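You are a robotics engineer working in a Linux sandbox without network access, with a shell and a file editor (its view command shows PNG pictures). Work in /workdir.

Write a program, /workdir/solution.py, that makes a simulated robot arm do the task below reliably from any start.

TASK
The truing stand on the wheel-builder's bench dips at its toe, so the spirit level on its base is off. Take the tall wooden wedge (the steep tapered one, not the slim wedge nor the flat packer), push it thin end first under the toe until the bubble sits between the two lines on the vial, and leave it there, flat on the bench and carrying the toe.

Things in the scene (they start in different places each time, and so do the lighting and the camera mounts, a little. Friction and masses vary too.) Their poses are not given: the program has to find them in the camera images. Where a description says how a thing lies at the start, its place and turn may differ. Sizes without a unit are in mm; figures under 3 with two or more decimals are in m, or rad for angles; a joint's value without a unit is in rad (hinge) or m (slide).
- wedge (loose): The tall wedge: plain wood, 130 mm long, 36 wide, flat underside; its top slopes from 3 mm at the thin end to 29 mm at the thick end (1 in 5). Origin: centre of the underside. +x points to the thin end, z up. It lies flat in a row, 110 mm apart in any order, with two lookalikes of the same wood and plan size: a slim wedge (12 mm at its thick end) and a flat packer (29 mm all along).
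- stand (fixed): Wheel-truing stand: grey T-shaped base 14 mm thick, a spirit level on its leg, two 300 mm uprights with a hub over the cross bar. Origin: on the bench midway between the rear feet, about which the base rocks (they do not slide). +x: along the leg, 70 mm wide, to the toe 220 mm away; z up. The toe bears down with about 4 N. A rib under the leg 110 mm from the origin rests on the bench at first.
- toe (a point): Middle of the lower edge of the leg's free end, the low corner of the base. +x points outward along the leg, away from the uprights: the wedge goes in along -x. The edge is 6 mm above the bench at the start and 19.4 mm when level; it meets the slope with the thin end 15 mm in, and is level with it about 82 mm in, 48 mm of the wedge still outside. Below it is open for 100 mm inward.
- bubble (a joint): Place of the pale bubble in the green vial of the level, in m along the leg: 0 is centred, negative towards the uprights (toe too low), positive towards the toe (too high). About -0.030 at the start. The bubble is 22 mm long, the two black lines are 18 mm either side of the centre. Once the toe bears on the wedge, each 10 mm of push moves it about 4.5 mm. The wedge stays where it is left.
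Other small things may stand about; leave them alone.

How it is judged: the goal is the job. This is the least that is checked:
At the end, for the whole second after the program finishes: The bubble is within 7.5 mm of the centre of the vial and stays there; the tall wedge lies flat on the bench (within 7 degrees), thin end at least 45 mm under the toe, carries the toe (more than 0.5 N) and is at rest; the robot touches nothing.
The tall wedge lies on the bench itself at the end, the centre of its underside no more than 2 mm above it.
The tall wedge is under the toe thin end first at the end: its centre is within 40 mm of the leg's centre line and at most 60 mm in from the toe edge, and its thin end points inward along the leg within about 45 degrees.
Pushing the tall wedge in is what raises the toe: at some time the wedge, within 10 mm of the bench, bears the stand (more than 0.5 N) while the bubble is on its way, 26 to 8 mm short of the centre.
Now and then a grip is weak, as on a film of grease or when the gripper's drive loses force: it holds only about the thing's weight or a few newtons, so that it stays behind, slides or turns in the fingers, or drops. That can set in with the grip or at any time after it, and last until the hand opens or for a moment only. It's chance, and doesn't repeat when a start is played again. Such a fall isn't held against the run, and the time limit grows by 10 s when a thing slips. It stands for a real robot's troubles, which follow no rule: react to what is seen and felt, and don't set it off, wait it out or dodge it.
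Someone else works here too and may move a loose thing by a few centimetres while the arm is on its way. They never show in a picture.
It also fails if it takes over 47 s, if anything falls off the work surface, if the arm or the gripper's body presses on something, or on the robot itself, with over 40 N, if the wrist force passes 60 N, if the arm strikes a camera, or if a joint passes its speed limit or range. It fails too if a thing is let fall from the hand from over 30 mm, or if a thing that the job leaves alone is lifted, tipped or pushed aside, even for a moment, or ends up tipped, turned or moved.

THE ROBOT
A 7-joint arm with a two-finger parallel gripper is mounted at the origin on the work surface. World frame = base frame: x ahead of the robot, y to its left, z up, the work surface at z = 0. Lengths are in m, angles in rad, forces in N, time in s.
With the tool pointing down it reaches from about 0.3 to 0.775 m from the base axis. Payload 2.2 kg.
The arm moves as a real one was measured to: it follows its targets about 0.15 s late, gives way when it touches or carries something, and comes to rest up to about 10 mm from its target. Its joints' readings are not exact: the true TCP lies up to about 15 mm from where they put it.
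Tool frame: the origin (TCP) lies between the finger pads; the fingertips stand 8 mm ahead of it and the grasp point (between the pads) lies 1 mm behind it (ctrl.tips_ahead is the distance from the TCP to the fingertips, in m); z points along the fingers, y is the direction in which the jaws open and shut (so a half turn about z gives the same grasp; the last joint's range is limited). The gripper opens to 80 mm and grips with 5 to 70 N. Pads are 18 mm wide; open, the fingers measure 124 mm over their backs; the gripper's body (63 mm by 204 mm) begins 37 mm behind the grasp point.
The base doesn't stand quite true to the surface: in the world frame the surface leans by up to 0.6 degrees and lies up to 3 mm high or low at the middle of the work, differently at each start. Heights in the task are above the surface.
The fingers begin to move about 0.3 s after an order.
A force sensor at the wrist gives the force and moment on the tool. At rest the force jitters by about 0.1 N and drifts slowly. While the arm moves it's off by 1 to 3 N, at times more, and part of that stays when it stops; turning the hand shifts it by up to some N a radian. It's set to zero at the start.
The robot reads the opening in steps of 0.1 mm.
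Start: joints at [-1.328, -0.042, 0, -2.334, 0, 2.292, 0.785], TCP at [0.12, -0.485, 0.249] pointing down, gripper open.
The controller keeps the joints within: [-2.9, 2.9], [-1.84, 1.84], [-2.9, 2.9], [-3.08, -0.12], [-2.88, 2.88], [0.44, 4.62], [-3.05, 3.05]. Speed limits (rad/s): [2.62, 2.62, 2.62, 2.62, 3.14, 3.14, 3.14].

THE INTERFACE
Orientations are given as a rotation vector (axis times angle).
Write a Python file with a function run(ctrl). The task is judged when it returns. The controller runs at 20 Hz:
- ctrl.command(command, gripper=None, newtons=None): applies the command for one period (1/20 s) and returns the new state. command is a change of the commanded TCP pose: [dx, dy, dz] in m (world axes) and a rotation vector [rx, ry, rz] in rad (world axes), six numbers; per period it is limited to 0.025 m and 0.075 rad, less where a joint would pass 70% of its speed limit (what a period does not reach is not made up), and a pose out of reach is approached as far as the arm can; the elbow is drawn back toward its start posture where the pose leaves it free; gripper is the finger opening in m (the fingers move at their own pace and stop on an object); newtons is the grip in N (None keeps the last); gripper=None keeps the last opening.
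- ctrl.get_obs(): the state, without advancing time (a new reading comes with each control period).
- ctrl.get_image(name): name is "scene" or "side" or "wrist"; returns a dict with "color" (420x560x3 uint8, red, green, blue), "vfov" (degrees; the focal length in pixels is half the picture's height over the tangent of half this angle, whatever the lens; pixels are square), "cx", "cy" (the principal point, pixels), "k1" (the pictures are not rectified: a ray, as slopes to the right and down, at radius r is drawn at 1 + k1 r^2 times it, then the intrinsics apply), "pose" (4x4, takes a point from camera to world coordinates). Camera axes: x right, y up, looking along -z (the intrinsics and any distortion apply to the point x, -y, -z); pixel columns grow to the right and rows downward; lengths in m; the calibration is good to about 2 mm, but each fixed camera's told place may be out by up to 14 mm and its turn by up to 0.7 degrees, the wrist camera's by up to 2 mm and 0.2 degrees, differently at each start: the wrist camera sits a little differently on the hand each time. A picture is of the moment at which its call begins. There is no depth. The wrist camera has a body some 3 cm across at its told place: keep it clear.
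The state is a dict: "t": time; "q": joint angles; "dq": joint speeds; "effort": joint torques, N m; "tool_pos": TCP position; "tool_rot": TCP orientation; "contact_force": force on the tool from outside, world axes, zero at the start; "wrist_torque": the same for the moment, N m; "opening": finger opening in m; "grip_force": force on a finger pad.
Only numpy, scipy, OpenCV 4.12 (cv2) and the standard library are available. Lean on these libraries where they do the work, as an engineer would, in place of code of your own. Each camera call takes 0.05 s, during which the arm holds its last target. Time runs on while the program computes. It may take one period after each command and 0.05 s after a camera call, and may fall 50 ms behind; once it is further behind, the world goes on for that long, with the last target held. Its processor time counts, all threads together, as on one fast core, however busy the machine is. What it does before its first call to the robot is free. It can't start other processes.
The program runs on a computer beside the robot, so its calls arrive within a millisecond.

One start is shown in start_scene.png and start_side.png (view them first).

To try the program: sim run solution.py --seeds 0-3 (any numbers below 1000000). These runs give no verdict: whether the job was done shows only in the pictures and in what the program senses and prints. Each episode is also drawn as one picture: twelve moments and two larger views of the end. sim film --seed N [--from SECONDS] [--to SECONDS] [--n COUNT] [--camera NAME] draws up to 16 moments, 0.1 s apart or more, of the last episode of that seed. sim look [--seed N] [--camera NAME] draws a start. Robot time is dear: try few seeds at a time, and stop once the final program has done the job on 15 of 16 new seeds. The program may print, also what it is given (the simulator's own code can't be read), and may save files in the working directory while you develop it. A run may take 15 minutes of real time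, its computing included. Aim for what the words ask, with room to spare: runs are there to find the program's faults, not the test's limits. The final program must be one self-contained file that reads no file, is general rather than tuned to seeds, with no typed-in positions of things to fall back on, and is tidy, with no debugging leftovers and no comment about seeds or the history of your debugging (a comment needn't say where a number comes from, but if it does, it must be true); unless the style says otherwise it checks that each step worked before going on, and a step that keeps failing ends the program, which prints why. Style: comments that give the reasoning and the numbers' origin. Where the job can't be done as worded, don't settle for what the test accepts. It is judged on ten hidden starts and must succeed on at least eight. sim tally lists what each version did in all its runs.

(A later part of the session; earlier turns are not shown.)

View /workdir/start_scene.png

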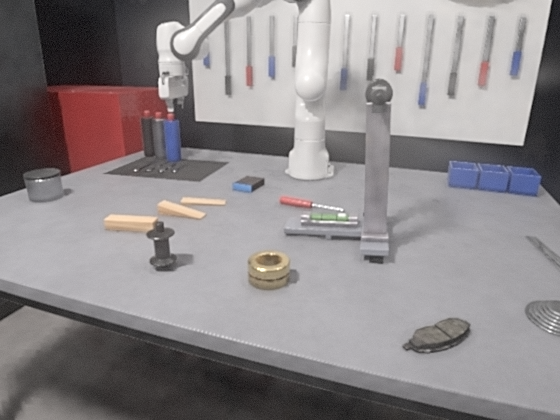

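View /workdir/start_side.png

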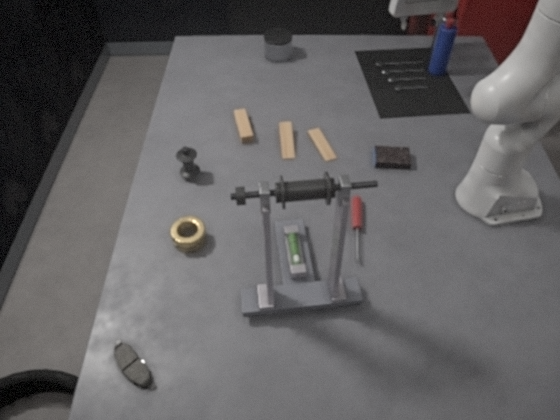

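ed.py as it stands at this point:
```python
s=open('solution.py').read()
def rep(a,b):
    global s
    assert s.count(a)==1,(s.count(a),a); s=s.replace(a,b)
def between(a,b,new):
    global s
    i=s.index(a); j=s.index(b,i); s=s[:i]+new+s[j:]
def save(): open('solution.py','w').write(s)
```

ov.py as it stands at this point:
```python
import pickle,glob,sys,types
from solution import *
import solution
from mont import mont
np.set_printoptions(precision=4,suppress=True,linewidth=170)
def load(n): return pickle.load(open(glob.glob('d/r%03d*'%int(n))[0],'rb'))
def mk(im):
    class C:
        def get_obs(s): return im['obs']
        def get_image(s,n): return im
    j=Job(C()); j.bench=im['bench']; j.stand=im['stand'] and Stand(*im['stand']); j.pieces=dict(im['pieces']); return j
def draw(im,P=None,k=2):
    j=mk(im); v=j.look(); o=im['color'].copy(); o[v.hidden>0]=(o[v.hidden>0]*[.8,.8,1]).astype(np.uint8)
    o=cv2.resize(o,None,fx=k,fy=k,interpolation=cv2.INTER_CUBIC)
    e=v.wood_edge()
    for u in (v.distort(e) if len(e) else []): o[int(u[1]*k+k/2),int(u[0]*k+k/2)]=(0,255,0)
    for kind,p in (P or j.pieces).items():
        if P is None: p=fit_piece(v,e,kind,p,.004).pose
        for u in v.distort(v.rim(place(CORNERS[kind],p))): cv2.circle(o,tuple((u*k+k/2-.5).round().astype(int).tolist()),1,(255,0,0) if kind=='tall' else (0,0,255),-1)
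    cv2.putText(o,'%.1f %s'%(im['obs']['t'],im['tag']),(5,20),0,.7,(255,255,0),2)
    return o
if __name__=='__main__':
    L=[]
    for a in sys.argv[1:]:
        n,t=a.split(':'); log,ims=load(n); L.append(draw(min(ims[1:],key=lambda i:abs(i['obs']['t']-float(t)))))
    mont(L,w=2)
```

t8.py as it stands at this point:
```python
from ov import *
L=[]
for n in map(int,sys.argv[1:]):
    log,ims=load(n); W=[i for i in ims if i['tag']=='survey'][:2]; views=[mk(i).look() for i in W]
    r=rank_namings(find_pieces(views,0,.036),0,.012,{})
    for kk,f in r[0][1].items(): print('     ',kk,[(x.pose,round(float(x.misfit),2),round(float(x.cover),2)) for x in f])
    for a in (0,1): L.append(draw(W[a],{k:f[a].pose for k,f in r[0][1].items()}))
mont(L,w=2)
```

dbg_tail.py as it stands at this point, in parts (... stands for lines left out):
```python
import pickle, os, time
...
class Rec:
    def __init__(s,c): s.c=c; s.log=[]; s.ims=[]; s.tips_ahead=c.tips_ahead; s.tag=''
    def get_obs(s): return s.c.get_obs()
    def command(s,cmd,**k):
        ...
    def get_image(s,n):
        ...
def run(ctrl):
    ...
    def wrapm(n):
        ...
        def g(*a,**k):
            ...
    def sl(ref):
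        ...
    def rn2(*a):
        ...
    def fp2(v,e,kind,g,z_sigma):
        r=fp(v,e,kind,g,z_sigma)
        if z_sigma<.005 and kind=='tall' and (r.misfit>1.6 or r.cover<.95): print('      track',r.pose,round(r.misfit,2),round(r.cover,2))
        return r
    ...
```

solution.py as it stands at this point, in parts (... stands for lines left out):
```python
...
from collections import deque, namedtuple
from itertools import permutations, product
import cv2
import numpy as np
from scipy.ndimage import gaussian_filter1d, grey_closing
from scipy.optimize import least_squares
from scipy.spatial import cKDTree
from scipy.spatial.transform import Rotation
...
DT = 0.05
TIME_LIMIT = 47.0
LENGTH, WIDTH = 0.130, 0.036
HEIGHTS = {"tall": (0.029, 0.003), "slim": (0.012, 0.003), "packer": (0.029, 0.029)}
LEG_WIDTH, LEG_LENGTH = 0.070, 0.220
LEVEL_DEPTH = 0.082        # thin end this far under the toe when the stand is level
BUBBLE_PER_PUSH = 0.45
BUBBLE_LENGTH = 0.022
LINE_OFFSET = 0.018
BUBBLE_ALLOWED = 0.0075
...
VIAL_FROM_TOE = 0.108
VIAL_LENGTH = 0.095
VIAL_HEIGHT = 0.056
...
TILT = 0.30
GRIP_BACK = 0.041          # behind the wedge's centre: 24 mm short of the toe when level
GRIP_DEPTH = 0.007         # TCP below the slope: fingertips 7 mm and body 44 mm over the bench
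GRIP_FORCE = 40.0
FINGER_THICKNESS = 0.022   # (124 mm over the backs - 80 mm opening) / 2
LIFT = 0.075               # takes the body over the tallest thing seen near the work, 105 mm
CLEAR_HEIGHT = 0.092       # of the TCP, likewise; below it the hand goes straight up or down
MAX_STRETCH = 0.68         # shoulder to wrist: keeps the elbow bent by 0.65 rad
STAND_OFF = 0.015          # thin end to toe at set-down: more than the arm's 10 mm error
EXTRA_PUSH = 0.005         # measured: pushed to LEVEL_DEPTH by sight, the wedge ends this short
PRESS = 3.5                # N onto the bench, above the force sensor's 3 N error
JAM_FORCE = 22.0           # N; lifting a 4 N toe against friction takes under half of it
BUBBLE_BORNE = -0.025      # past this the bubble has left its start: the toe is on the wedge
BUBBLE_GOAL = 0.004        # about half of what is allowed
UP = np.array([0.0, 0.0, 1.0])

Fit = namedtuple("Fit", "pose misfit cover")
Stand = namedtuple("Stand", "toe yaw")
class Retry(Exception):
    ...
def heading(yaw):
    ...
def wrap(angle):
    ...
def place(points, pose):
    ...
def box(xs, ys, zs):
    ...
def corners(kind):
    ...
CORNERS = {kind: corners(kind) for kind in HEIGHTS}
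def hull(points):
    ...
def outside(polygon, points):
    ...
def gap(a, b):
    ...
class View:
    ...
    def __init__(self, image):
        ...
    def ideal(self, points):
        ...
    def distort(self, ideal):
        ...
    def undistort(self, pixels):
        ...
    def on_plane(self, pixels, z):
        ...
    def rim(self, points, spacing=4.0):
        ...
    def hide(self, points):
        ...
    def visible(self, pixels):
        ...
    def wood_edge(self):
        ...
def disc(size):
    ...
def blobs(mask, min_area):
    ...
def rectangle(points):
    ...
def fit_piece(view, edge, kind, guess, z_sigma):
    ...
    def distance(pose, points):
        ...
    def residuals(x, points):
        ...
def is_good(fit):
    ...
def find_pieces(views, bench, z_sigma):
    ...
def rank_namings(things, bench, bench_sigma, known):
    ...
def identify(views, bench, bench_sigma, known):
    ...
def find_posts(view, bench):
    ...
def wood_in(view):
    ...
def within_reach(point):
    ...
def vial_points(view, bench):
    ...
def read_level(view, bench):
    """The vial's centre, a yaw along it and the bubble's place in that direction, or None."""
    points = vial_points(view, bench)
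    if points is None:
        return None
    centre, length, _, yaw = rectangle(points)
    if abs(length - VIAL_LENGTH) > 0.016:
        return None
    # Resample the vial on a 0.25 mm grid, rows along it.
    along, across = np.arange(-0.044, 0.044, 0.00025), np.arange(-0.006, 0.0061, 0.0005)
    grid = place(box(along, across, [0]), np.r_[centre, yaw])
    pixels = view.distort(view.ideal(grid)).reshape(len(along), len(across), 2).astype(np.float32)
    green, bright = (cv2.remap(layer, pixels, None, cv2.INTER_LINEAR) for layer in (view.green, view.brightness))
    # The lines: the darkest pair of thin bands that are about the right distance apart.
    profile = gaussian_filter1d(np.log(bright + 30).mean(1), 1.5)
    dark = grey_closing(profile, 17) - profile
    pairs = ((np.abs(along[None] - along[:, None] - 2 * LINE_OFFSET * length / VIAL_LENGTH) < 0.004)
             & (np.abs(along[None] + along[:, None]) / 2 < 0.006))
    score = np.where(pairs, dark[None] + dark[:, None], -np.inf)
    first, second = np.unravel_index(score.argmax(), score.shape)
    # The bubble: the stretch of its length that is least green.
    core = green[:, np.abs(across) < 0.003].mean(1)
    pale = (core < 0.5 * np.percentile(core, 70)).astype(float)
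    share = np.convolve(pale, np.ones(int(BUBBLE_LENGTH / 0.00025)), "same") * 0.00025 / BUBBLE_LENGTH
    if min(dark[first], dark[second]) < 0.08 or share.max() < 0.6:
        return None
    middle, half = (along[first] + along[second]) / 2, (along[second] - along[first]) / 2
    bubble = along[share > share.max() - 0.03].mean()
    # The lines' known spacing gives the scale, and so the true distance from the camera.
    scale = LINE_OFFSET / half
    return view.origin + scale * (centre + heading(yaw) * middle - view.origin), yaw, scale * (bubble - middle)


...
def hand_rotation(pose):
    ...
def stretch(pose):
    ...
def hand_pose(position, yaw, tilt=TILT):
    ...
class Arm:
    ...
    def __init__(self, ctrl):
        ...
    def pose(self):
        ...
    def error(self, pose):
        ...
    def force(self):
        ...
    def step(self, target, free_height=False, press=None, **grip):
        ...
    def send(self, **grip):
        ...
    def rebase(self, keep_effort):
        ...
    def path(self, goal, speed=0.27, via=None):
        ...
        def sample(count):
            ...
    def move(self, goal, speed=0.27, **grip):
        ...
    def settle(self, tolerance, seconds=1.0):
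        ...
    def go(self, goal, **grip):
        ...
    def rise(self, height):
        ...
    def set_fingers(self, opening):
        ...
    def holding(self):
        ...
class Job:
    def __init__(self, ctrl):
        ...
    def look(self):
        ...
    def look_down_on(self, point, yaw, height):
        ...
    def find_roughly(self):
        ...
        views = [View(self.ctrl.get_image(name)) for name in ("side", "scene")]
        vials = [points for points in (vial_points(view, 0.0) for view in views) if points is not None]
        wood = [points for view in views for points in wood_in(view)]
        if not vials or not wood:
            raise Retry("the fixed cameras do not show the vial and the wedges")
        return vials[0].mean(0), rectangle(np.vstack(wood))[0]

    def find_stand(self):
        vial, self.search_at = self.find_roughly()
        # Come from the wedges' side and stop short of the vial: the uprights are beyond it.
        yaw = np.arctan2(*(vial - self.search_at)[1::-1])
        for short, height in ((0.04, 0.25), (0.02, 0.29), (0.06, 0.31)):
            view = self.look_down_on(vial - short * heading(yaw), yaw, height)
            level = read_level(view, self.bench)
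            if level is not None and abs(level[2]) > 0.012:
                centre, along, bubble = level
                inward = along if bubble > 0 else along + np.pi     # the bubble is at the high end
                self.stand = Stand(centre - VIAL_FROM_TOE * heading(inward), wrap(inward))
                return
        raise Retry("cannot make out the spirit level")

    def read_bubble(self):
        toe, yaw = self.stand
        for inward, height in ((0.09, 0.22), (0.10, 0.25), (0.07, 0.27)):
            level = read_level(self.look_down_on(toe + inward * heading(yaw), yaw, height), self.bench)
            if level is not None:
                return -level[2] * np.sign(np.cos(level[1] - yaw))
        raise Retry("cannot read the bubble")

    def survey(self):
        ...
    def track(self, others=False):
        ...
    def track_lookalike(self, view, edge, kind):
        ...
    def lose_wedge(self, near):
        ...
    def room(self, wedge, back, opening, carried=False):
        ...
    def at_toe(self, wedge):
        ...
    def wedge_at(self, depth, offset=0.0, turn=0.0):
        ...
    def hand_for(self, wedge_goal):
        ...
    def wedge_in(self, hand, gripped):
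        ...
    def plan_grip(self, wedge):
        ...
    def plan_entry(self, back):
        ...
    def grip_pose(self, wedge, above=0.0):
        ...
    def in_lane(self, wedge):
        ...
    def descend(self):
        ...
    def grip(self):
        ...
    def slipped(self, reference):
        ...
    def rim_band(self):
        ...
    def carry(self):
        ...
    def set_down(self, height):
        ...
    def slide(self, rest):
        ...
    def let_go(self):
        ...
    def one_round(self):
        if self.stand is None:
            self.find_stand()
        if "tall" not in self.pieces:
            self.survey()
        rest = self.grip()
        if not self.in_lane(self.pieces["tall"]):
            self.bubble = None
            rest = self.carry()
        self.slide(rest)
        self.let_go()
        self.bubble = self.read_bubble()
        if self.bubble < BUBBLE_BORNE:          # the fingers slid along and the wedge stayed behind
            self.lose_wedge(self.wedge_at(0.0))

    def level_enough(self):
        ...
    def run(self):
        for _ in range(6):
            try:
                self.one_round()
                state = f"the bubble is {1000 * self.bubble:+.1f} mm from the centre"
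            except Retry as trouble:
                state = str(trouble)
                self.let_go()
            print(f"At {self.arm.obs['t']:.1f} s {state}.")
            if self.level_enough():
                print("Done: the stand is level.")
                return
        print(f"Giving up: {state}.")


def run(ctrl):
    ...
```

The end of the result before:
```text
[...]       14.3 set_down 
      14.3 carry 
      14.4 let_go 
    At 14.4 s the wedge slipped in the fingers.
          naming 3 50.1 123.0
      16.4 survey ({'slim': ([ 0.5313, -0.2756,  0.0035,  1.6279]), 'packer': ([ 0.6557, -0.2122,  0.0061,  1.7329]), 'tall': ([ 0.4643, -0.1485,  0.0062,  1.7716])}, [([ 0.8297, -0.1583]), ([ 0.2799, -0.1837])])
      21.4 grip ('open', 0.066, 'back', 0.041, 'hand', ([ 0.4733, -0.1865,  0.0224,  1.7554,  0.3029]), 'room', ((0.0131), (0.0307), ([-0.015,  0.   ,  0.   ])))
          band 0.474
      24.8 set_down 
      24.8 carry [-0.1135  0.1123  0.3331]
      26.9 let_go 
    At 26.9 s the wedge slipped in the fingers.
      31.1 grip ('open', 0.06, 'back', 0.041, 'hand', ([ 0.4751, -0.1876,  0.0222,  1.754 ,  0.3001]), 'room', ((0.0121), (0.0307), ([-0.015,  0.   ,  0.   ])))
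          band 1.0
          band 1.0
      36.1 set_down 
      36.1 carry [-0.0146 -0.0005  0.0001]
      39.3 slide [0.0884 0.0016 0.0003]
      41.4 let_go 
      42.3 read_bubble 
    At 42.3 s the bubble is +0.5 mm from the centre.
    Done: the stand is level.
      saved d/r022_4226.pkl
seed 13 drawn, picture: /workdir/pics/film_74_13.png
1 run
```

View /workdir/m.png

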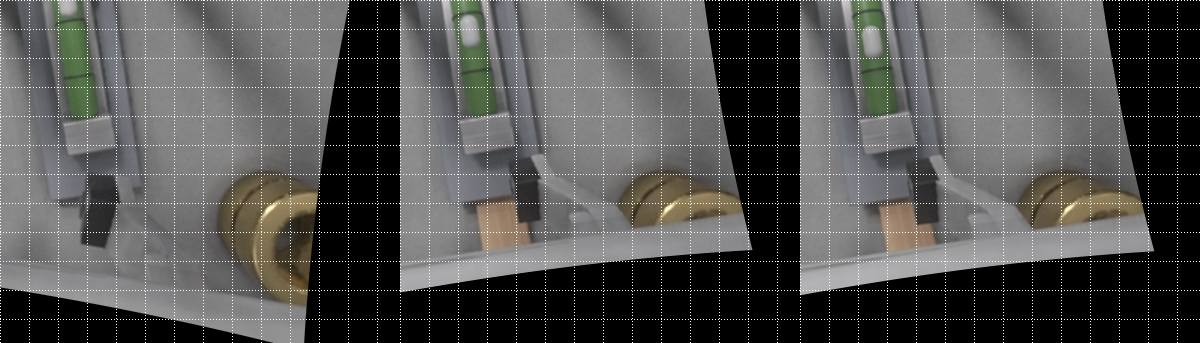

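```bash
cd /workdir; md5sum solution.py; sim run solution.py --seeds 1000-1007 | tee final1.txt; sim film --seed 1000 --n 2 --camera scene; sim film --seed 1000 --n 4 --camera side; python3 -c "
import cv2,glob
for f in sorted(glob.glob('pics/part*1000*')): print(f,cv2.imread(f).shape)"
```

```text
6cffeb40cd0e621c02b58401901bbfe5  solution.py
seed 1000: ran (24.17 s, 0.28 s of it while the program computed)
  peaks (forces smoothed over 0.04 s; joint_speed as a share of its limit): {'wrist_N': 10.15, 'joint_speed': 0.42}; upsets: ['wedge was moved 30 mm at 2.2 s']
  printed:
    At 22.8 s the bubble is +1.8 mm from the centre.
    Done: the stand is level.
seed 1001: ran (24.11 s, 0.26 s of it while the program computed)
  peaks (forces smoothed over 0.04 s; joint_speed as a share of its limit): {'wrist_N': 7.77, 'joint_speed': 0.32}; upsets: ['wedge was moved 31 mm at 4.3 s']
  printed:
    At 22.8 s the bubble is +1.4 mm from the centre.
    Done: the stand is level.
seed 1002: ran (25.77 s, 0.28 s of it while the program computed)
  peaks (forces smoothed over 0.04 s; joint_speed as a share of its limit): {'wrist_N': 7.42, 'joint_speed': 0.39}
  printed:
    At 24.4 s the bubble is +1.4 mm from the centre.
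    Done: the stand is level.
seed 1003: ran (35.28 s, 0.28 s of it while the program computed)
  peaks (forces smoothed over 0.04 s; joint_speed as a share of its limit): {'wrist_N': 8.71, 'joint_speed': 0.37}; upsets: ['wedge was moved 34 mm at 1.5 s']
  printed:
    At 17.4 s the wedge slipped in the fingers.
    At 33.9 s the bubble is +0.5 mm from the centre.
    Done: the stand is level.
seed 1004: ran (24.77 s, 0.28 s of it while the program computed)
  peaks (forces smoothed over 0.04 s; joint_speed as a share of its limit): {'wrist_N': 10.48, 'joint_speed': 0.45}; upsets: ['wedge was moved 32 mm at 4.4 s']
  printed:
    At 23.4 s the bubble is +1.0 mm from the centre.
    Done: the stand is level.
seed 1005: ran (25.58 s, 0.23 s of it while the program computed)
  peaks (forces smoothed over 0.04 s; joint_speed as a share of its limit): {'wrist_N': 9.78, 'joint_speed': 0.39}
  printed:
    At 24.2 s the bubble is +0.8 mm from the centre.
    Done: the stand is level.
seed 1006: ran (34.14 s, 0.24 s of it while the program computed)
  peaks (forces smoothed over 0.04 s; joint_speed as a share of its limit): {'wrist_N': 5.43, 'joint_speed': 0.4}; upsets: ['wedge was moved 27 mm at 4.4 s']
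  printed:
    At 24.0 s cannot read the bubble.
    At 32.8 s the bubble is -0.2 mm from the centre.
    Done: the stand is level.
seed 1007: ran (26.26 s, 0.26 s of it while the program computed)
  peaks (forces smoothed over 0.04 s; joint_speed as a share of its limit): {'wrist_N': 7.44, 'joint_speed': 0.4}; upsets: ['wedge was moved 19 mm at 1.5 s']
  printed:
    At 24.9 s the bubble is -0.6 mm from the centre.
    Done: the stand is level.
seed 1000 drawn, picture: /workdir/pics/film_82_1000.png
seed 1001 drawn, picture: /workdir/pics/film_82_1001.png
seed 1002 drawn, picture: /workdir/pics/film_82_1002.png
seed 1003 drawn, picture: /workdir/pics/film_82_1003.png
seed 1004 drawn, picture: /workdir/pics/film_82_1004.png
seed 1005 drawn, picture: /workdir/pics/film_82_1005.png
seed 1006 drawn, picture: /workdir/pics/film_82_1006.png
seed 1007 drawn, picture: /workdir/pics/film_82_1007.png
8 run
picture: /workdir/pics/part_2_1000.png
picture: /workdir/pics/part_3_1000.png
pics/part_2_1000.png (450, 1200, 3)
pics/part_3_1000.png (900, 1200, 3)
```

```bash
cd /workdir; cat > chk.py <<'E'
import sys,subprocess,cv2,numpy as np,glob
R=[]
for s in sys.argv[1:]:
    f=subprocess.run(['sim','film','--seed',s,'--n','2','--camera','scene'],capture_output=True,text=True).stdout.split()[-1]
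    a=cv2.imread(f); A,B=a[150:340,40:440],a[150:340,640:1040]
    d=cv2.absdiff(cv2.GaussianBlur(A,(3,3),0),cv2.GaussianBlur(B,(3,3),0))
    e=cv2.imread(sorted(glob.glob('pics/film_*_%s.png'%s))[-1])[675:,:600]
    R.append(np.hstack([cv2.resize(x,None,fx=1.3,fy=1.3) for x in (A,B,cv2.multiply(d,(3,3,3,0)))]+[cv2.resize(e,(329,247))]))
cv2.imwrite('z.png',np.vstack(R))
E
python3 chk.py 1000 1001 1002 1003 1004 1005 1006 1007; sim film --seed 1006 --from 21.5 --to 24.2 --n 6 --camera wrist
```

View /workdir/z.png

```text
picture: /workdir/pics/part_12_1006.png
```

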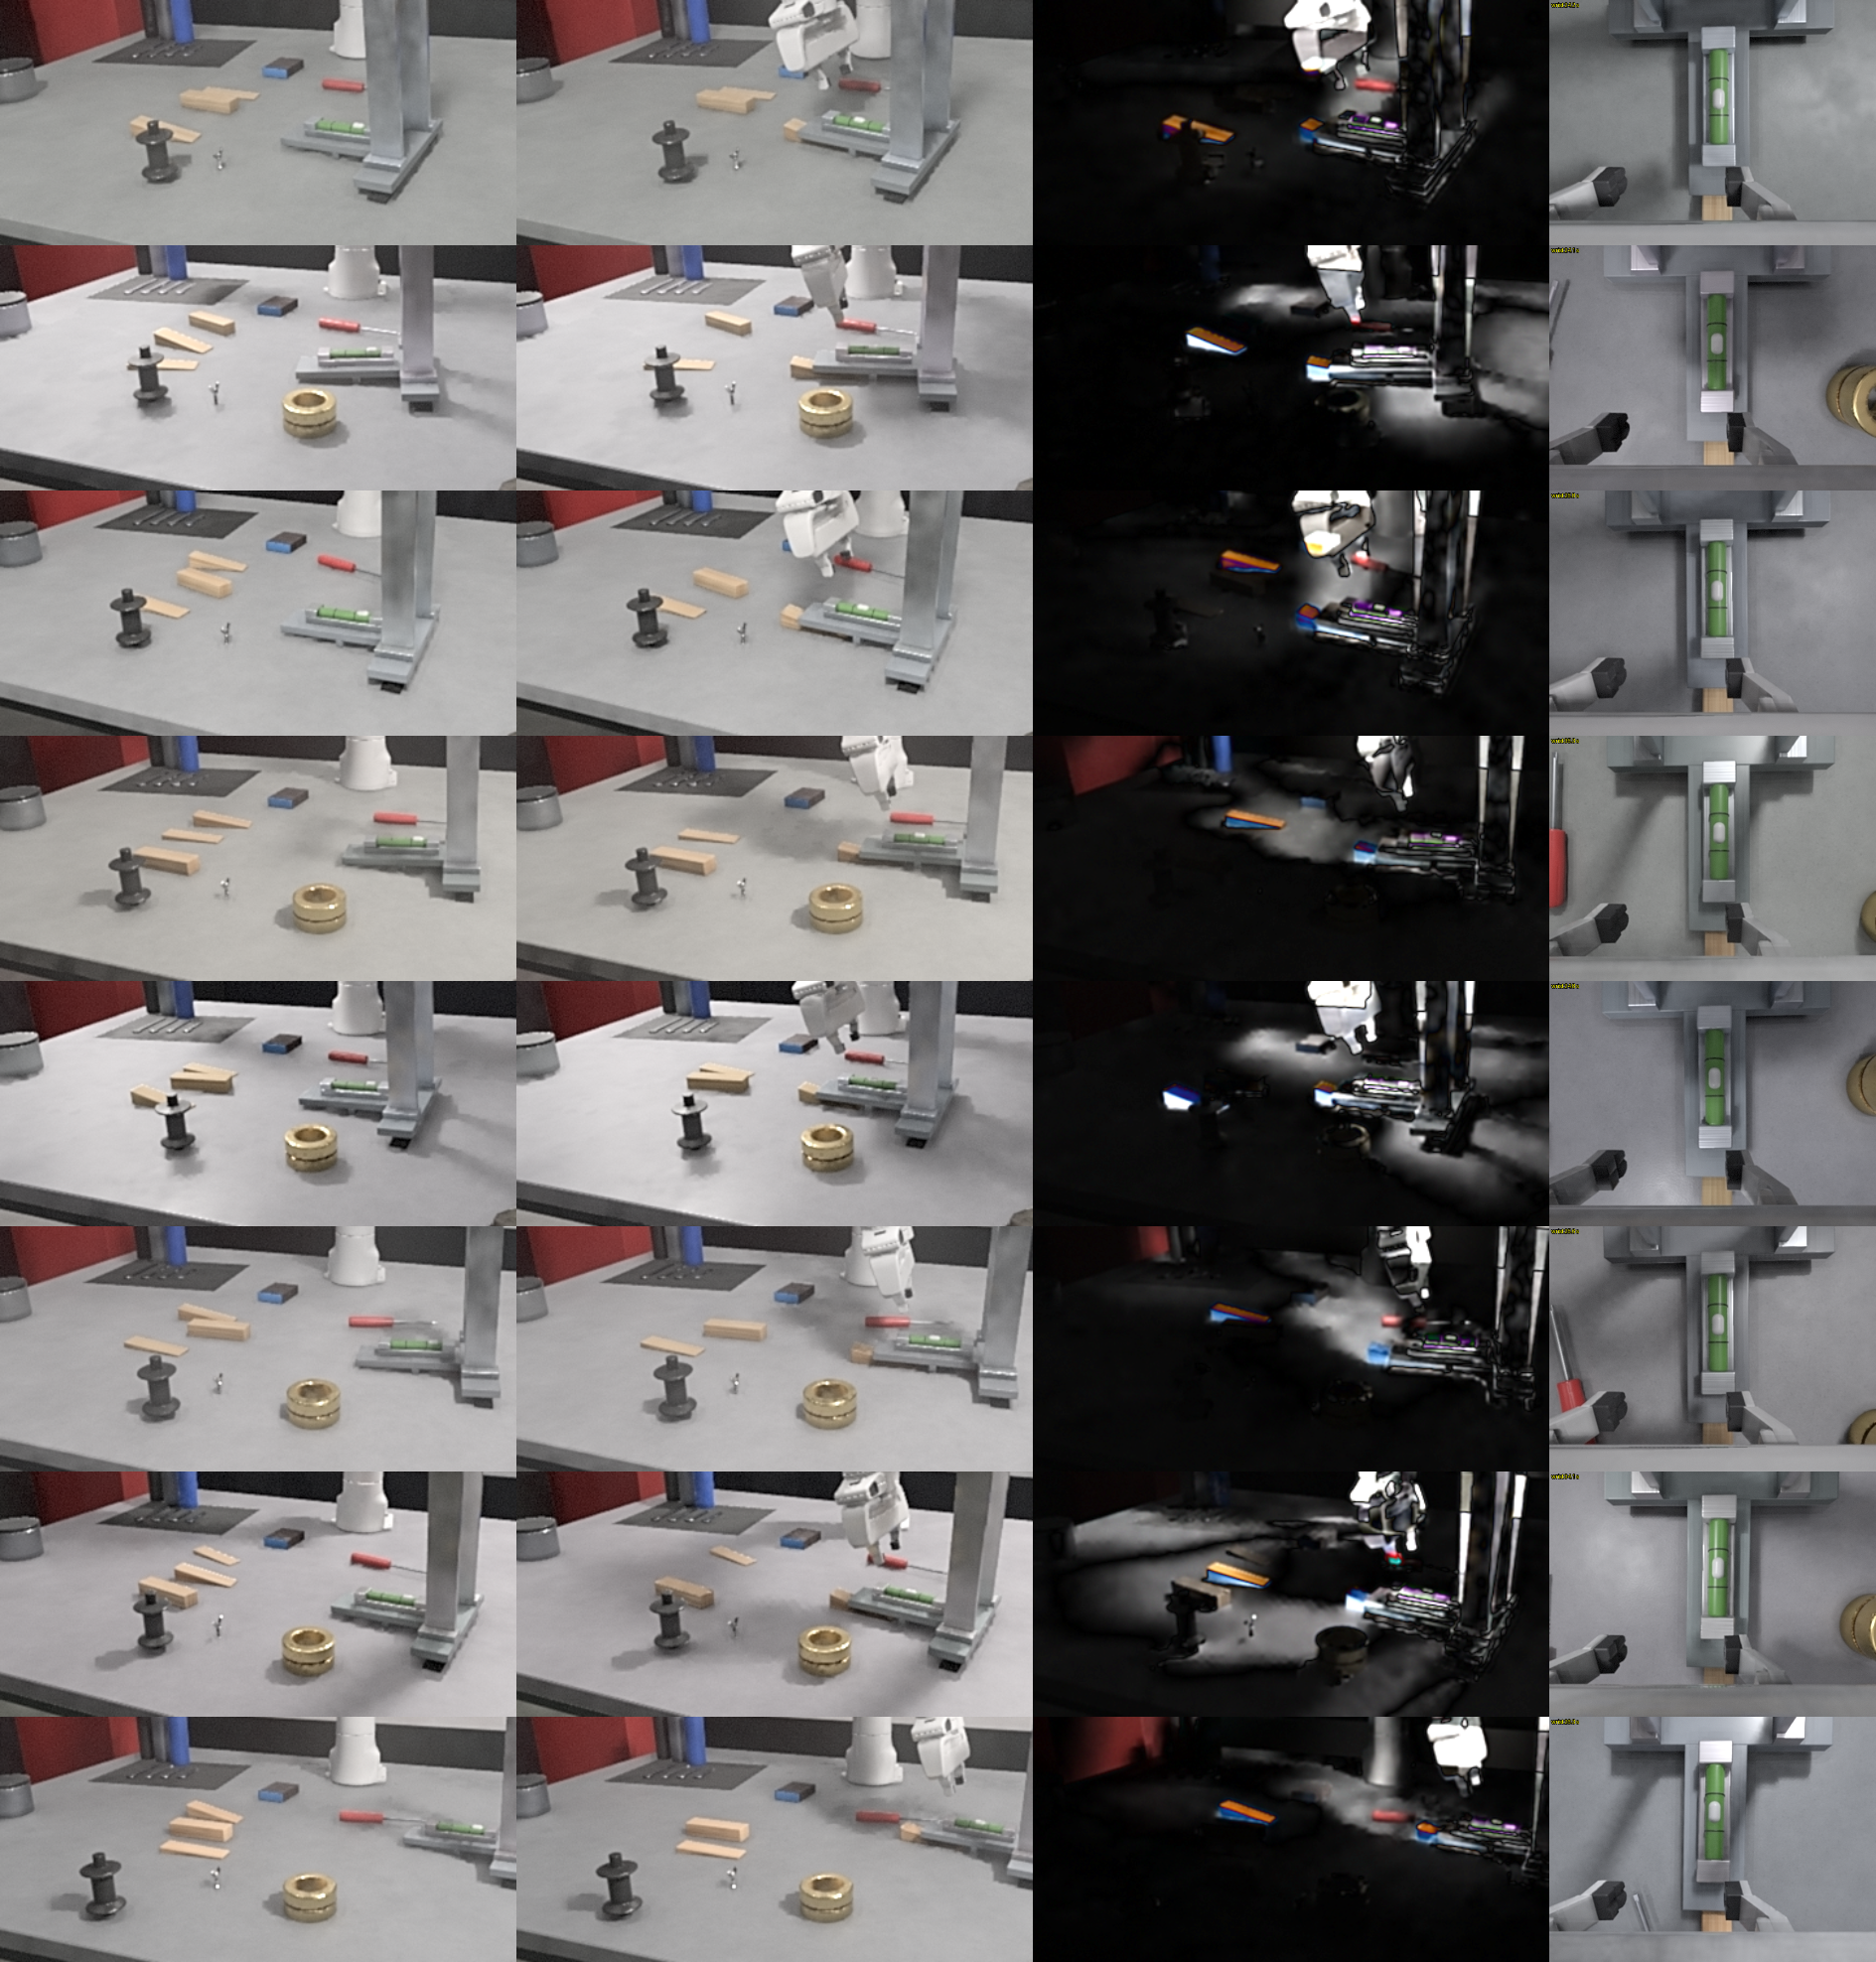

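View /workdir/pics/part_12_1006.png

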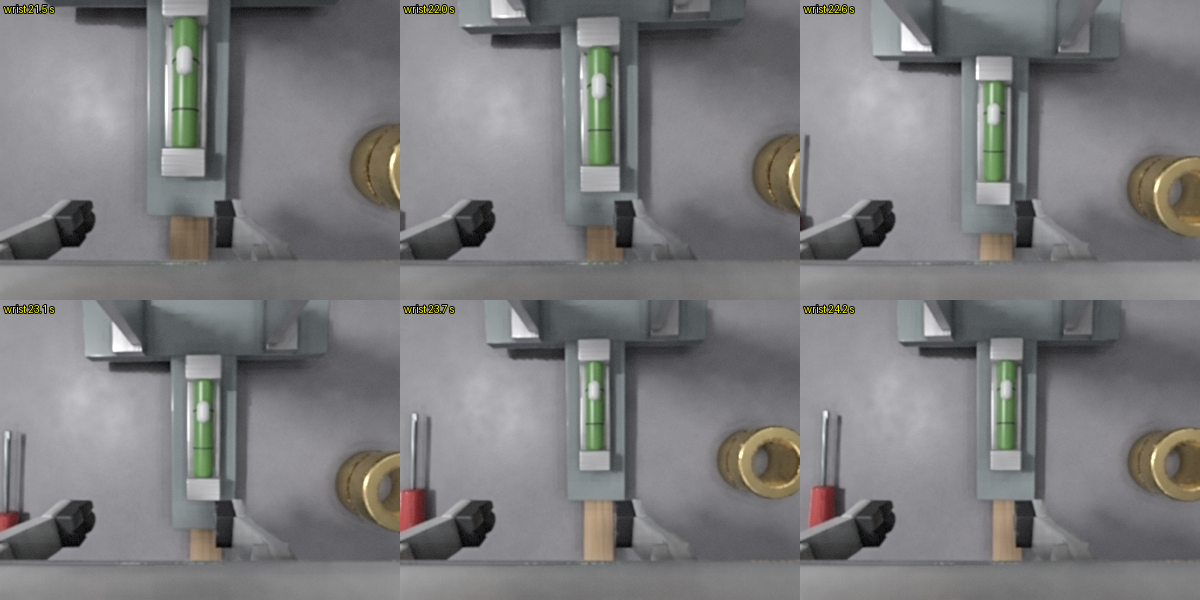

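```bash
cd /workdir; python3 - <<'E'
from ed import *
rep("    pairs = ((np.abs(along[None] - along[:, None] - 2 * LINE_OFFSET * length / VIAL_LENGTH) < 0.004)","    spacing = 2 * LINE_OFFSET * length / VIAL_LENGTH\n    pairs = ((np.abs(along[None] - along[:, None] - spacing) < 0.004)")
rep("    first, second = np.unravel_index(score.argmax(), score.shape)\n","    faint, clear = sorted(np.unravel_index(score.argmax(), score.shape), key=lambda i: dark[i])\n")
between("    if min(dark[first], dark[second])","    # The lines' known",'''    if dark[clear] < 0.08 or share.max() < 0.6:
        return None
    bubble = along[share > share.max() - 0.03].mean()
    lines = along[[clear, faint]]
    if dark[faint] < 0.08 or abs(lines[1] - bubble) < 0.009:
        # The bubble hides a line that it stands on; the other one tells where that is.
        lines[1] = lines[0] - spacing * np.sign(lines[0])
        if abs(lines[1] - bubble) > 0.016:
            return None
    middle, half = lines.mean(), np.ptp(lines) / 2
''')
rep("EXTRA_PUSH = 0.005         # measured: pushed to LEVEL_DEPTH by sight, the wedge ends this short","EXTRA_PUSH = 0.004         # by the bubble, a push to LEVEL_DEPTH by sight ends 3 to 5 mm short")
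save()
from ov import *
for n in [0,1,3,4,5,6,7,8,10,11,12,13,14,15,17,18,19,20,22]:
    log,ims=load(n); print(n,[round(float(read_level(mk(i).look(),i['bench'])[2])*1e3,1) for i in ims if i['name']=='wrist' and i['tag'] in('find_stand','read_bubble')],end='; ')
E
echo; cat solution.py dbg_tail.py > fa.py; echo "EXTRA_PUSH -= .032" >> fa.py; sim run fa.py --seeds 14 | sed 's/np.float64//g; s/array//g'
```

```text
0 [30.1, 0.5]; 1 [30.0, -0.9]; 3 [30.2, 1.2]; 4 [30.0, 0.2]; 5 [29.8, 0.6]; 6 [29.6, 0.7]; 7 [30.0, 1.8]; 8 [30.0, 0.9]; 10 [29.9, 3.4]; 11 [29.9, -0.6]; 12 [30.3, 0.2]; 13 [29.6, -0.4]; 14 [30.3, 0.2]; 15 [30.1, 7.8]; 17 [29.8, -1.0]; 18 [29.7, 28.6, -0.4]; 19 [30.1, 7.2, -1.0]; 20 [30.2, -2.5, 0.1]; 22 [30.4, -0.5]; 
seed 14: ran (33.32 s, 0.27 s of it while the program computed)
  peaks (forces smoothed over 0.04 s; joint_speed as a share of its limit): {'wrist_N': 9.66, 'joint_speed': 0.36}
  printed:
      3.7 find_stand [0.6026 0.1538 0.0625 1.7793]
          naming 3 36.8 203.6
      7.0 survey ({'packer': ([ 0.6215, -0.2628,  0.0022,  4.7498]), 'tall': ([ 0.5328, -0.2164,  0.0007,  1.5665]), 'slim': ([ 0.4473, -0.1974,  0.0028,  1.4977])}, [([ 0.8423, -0.179 ]), ([ 0.2583, -0.1785])])
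      11.8 grip ('open', 0.066, 'back', 0.041, 'hand', ([ 0.5341, -0.2551,  0.0217,  1.5609,  0.3005]), 'room', ((0.0138), (0.146), ([-0.015, -0.   ,  0.   ])))
          band 1.0
          band 1.0
      17.7 set_down 
      17.7 carry [-0.0156 -0.      0.0031]
      20.0 slide [ 0.0523  0.0001 -0.0005]
      22.2 let_go 
      23.2 read_bubble 
    At 23.2 s the bubble is -14.8 mm from the centre.
      27.5 grip ('open', 0.066, 'back', (0.041), 'hand', ([0.6152, 0.1019, 0.0224, 1.7781, 0.2977]), 'room', ((0.1722), (0.146), ([-0.015, -0.   ,  0.   ])))
      28.8 slide [ 0.0836 -0.0028  0.0027]
      31.0 let_go 
      32.0 read_bubble 
    At 32.0 s the bubble is -0.0 mm from the centre.
    Done: the stand is level.
      saved d/r023_3196.pkl
seed 14 drawn, picture: /workdir/pics/film_83_14.png
1 run
```

```bash
cd /workdir; md5sum solution.py; sim run solution.py --seeds 2000-2007 | grep -v drawn | tee final2.txt; python3 chk.py 2000 2001 2002 2003 2004 2005 2006 2007
```

View /workdir/z.png

```text
5a6b10478eef1f185f75435a436f24fa  solution.py
seed 2000: ran (42.13 s, 1.53 s of it while the program computed)
  peaks (forces smoothed over 0.04 s; joint_speed as a share of its limit): {'wrist_N': 4.29, 'joint_speed': 0.42}; upsets: ['wedge was moved 18 mm at 1.9 s']
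  printed:
    At 8.6 s the wedge is not where it was.
    At 14.6 s the wedge is not where it was.
    At 21.2 s the wedge is not where it was.
    At 27.7 s the wedge is not where it was.
    At 34.3 s the wedge is not where it was.
    At 40.8 s the wedge is not where it was.
    Giving up: the wedge is not where it was.
seed 2001: ran (26.18 s, 0.28 s of it while the program computed)
  peaks (forces smoothed over 0.04 s; joint_speed as a share of its limit): {'wrist_N': 8.79, 'joint_speed': 0.41}
  printed:
    At 24.8 s the bubble is +1.2 mm from the centre.
    Done: the stand is level.
seed 2002: ran (26.29 s, 0.29 s of it while the program computed)
  peaks (forces smoothed over 0.04 s; joint_speed as a share of its limit): {'wrist_N': 5.95, 'joint_speed': 0.39}
  printed:
    At 24.9 s the bubble is -0.2 mm from the centre.
    Done: the stand is level.
seed 2003: ran (24.97 s, 0.27 s of it while the program computed)
  peaks (forces smoothed over 0.04 s; joint_speed as a share of its limit): {'wrist_N': 9.65, 'joint_speed': 0.35}
  printed:
    At 23.6 s the bubble is +1.0 mm from the centre.
    Done: the stand is level.
seed 2004: ran (33.87 s, 0.42 s of it while the program computed)
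  peaks (forces smoothed over 0.04 s; joint_speed as a share of its limit): {'wrist_N': 6.92, 'joint_speed': 0.42}; upsets: ['wedge was moved 35 mm at 4.6 s']
  printed:
    At 13.7 s the wedge slipped in the fingers.
    At 32.5 s the bubble is +1.1 mm from the centre.
    Done: the stand is level.
seed 2005: ran (43.52 s, 0.52 s of it while the program computed)
  peaks (forces smoothed over 0.04 s; joint_speed as a share of its limit): {'wrist_N': 6.97, 'joint_speed': 0.42}; upsets: ['wedge was moved 27 mm at 4.7 s']
  printed:
    At 13.3 s the wedge slipped in the fingers.
    At 25.9 s the wedge slipped in the fingers.
    At 42.2 s the bubble is -0.0 mm from the centre.
    Done: the stand is level.
seed 2006: ran (24.1 s, 0.25 s of it while the program computed)
  peaks (forces smoothed over 0.04 s; joint_speed as a share of its limit): {'wrist_N': 8.83, 'joint_speed': 0.4}; upsets: ['wedge was moved 24 mm at 1.8 s']
  printed:
    At 22.8 s the bubble is +0.5 mm from the centre.
    Done: the stand is level.
seed 2007: ran (24.36 s, 0.31 s of it while the program computed)
  peaks (forces smoothed over 0.04 s; joint_speed as a share of its limit): {'wrist_N': 8.33, 'joint_speed': 0.42}; upsets: ['wedge was moved 34 mm at 1.7 s']
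  printed:
    At 23.0 s the bubble is +0.6 mm from the centre.
    Done: the stand is level.
8 run
```

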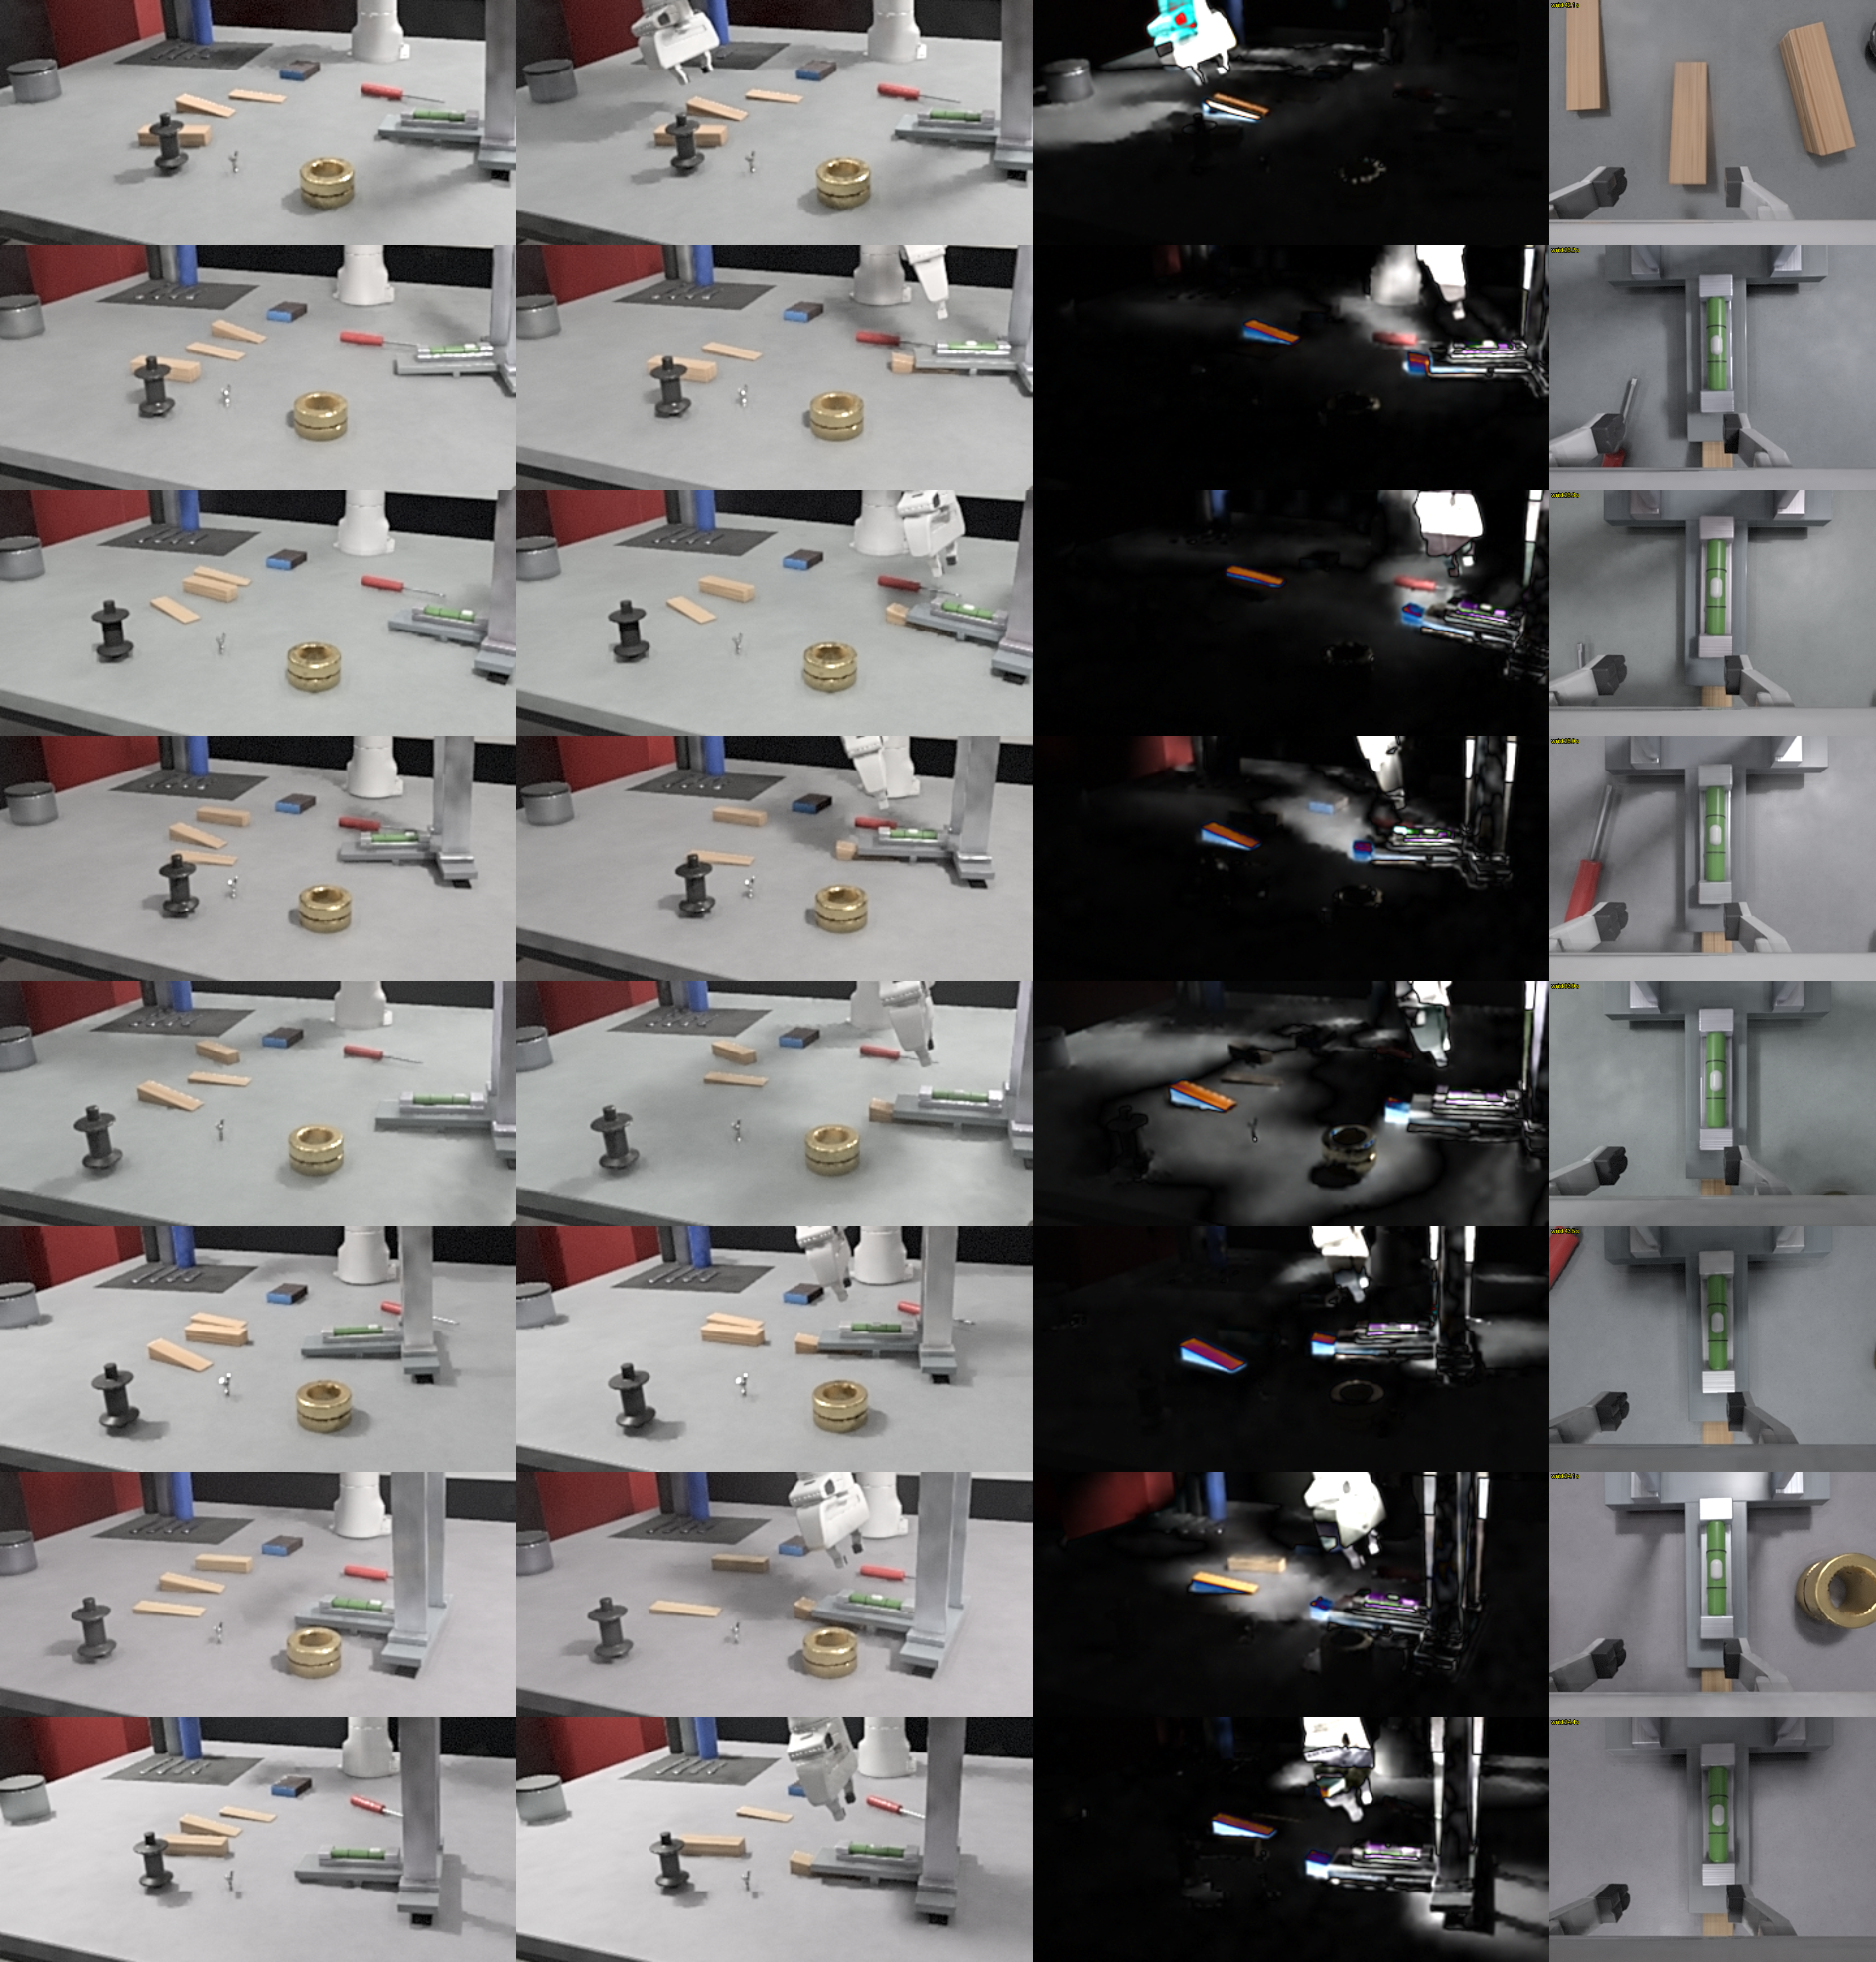

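```bash
cd /workdir; sed -i 's/(r.misfit>1.6 or r.cover<.95)/(r.misfit>1.2 or r.cover<.98)/' dbg_tail.py; cat solution.py dbg_tail.py > dbg.py; sed -i 's/for _ in range(6):/for _ in range(2):/' dbg.py; sim run dbg.py --seeds 2000 | sed 's/np.float64//g; s/array//g'; python3 t8.py 24; cp m.png z.png; python3 ov.py 24:8.6 24:14.6
```

View /workdir/m.png

```text
seed 2000: ran (15.96 s, 0.56 s of it while the program computed)
  peaks (forces smoothed over 0.04 s; joint_speed as a share of its limit): {'wrist_N': 4.19, 'joint_speed': 0.42}; upsets: ['wedge was moved 18 mm at 1.9 s']
  printed:
      3.8 find_stand [0.5186 0.1484 0.0649 1.5816]
          naming 3 49.0 184.1
      7.2 survey ({'tall': ([ 0.5397, -0.2537,  0.01  ,  1.5968]), 'packer': ([ 0.6716, -0.2221,  0.0117,  4.9993]), 'slim': ([ 0.4163, -0.1822,  0.0067,  1.6436])}, [([ 0.7712, -0.1623]), ([ 0.3006, -0.1862])])
          track [ 0.5396 -0.253   0.0089  1.5861] 1.25 0.79
      8.6 grip ('open', 0.066, 'back', 0.041, 'hand', ([ 0.5472, -0.2992,  0.1054,  1.5977,  0.2996]), 'room', '')
      8.7 let_go 
    At 8.7 s the wedge is not where it was.
          naming 3 77.9 218.8
      10.7 survey ({'packer': ([ 0.6718, -0.2225,  0.0091,  1.858 ]), 'slim': ([ 0.4141, -0.1796, -0.0009,  1.6522]), 'tall': ([ 0.5389, -0.2543,  0.0091,  1.5954])}, [([ 0.7712, -0.1623]), ([ 0.3006, -0.1862])])
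          track [ 0.5396 -0.253   0.0085  1.5855] 1.22 0.79
          track [ 0.5399 -0.2529  0.0089  1.5863] 1.37 0.81
          track [ 0.5399 -0.2529  0.0085  1.5888] 1.54 0.82
          track [ 0.5401 -0.2527  0.0095  1.5872] 1.41 0.81
          track [ 0.5402 -0.2526  0.0069  1.5914] 1.95 0.37
      13.7 grip ('open', 0.066, 'back', 0.041, 'hand', ([ 0.5406, -0.2929,  0.0594,  1.5767,  0.3017]), 'room', '')
      14.7 let_go 
    At 14.7 s the wedge is not where it was.
    Giving up: the wedge is not where it was.
      saved d/r024_1465.pkl
seed 2000 drawn, picture: /workdir/pics/film_92_2000.png
1 run
      tall [(array([ 0.5388, -0.255 ,  0.0087,  1.5791]), 0.48, 1.0), (array([ 0.5397, -0.2537,  0.01  ,  1.5968]), 0.36, 1.0)]
      packer [(array([ 0.673 , -0.2233,  0.01  ,  4.9858]), 0.68, 1.0), (array([ 0.6716, -0.2221,  0.0117,  4.9993]), 0.94, 1.0)]
      slim [(array([ 0.417 , -0.1832,  0.0093,  1.6397]), 1.38, 0.99), (array([ 0.4163, -0.1822,  0.0067,  1.6436]), 0.5, 1.0)]
```

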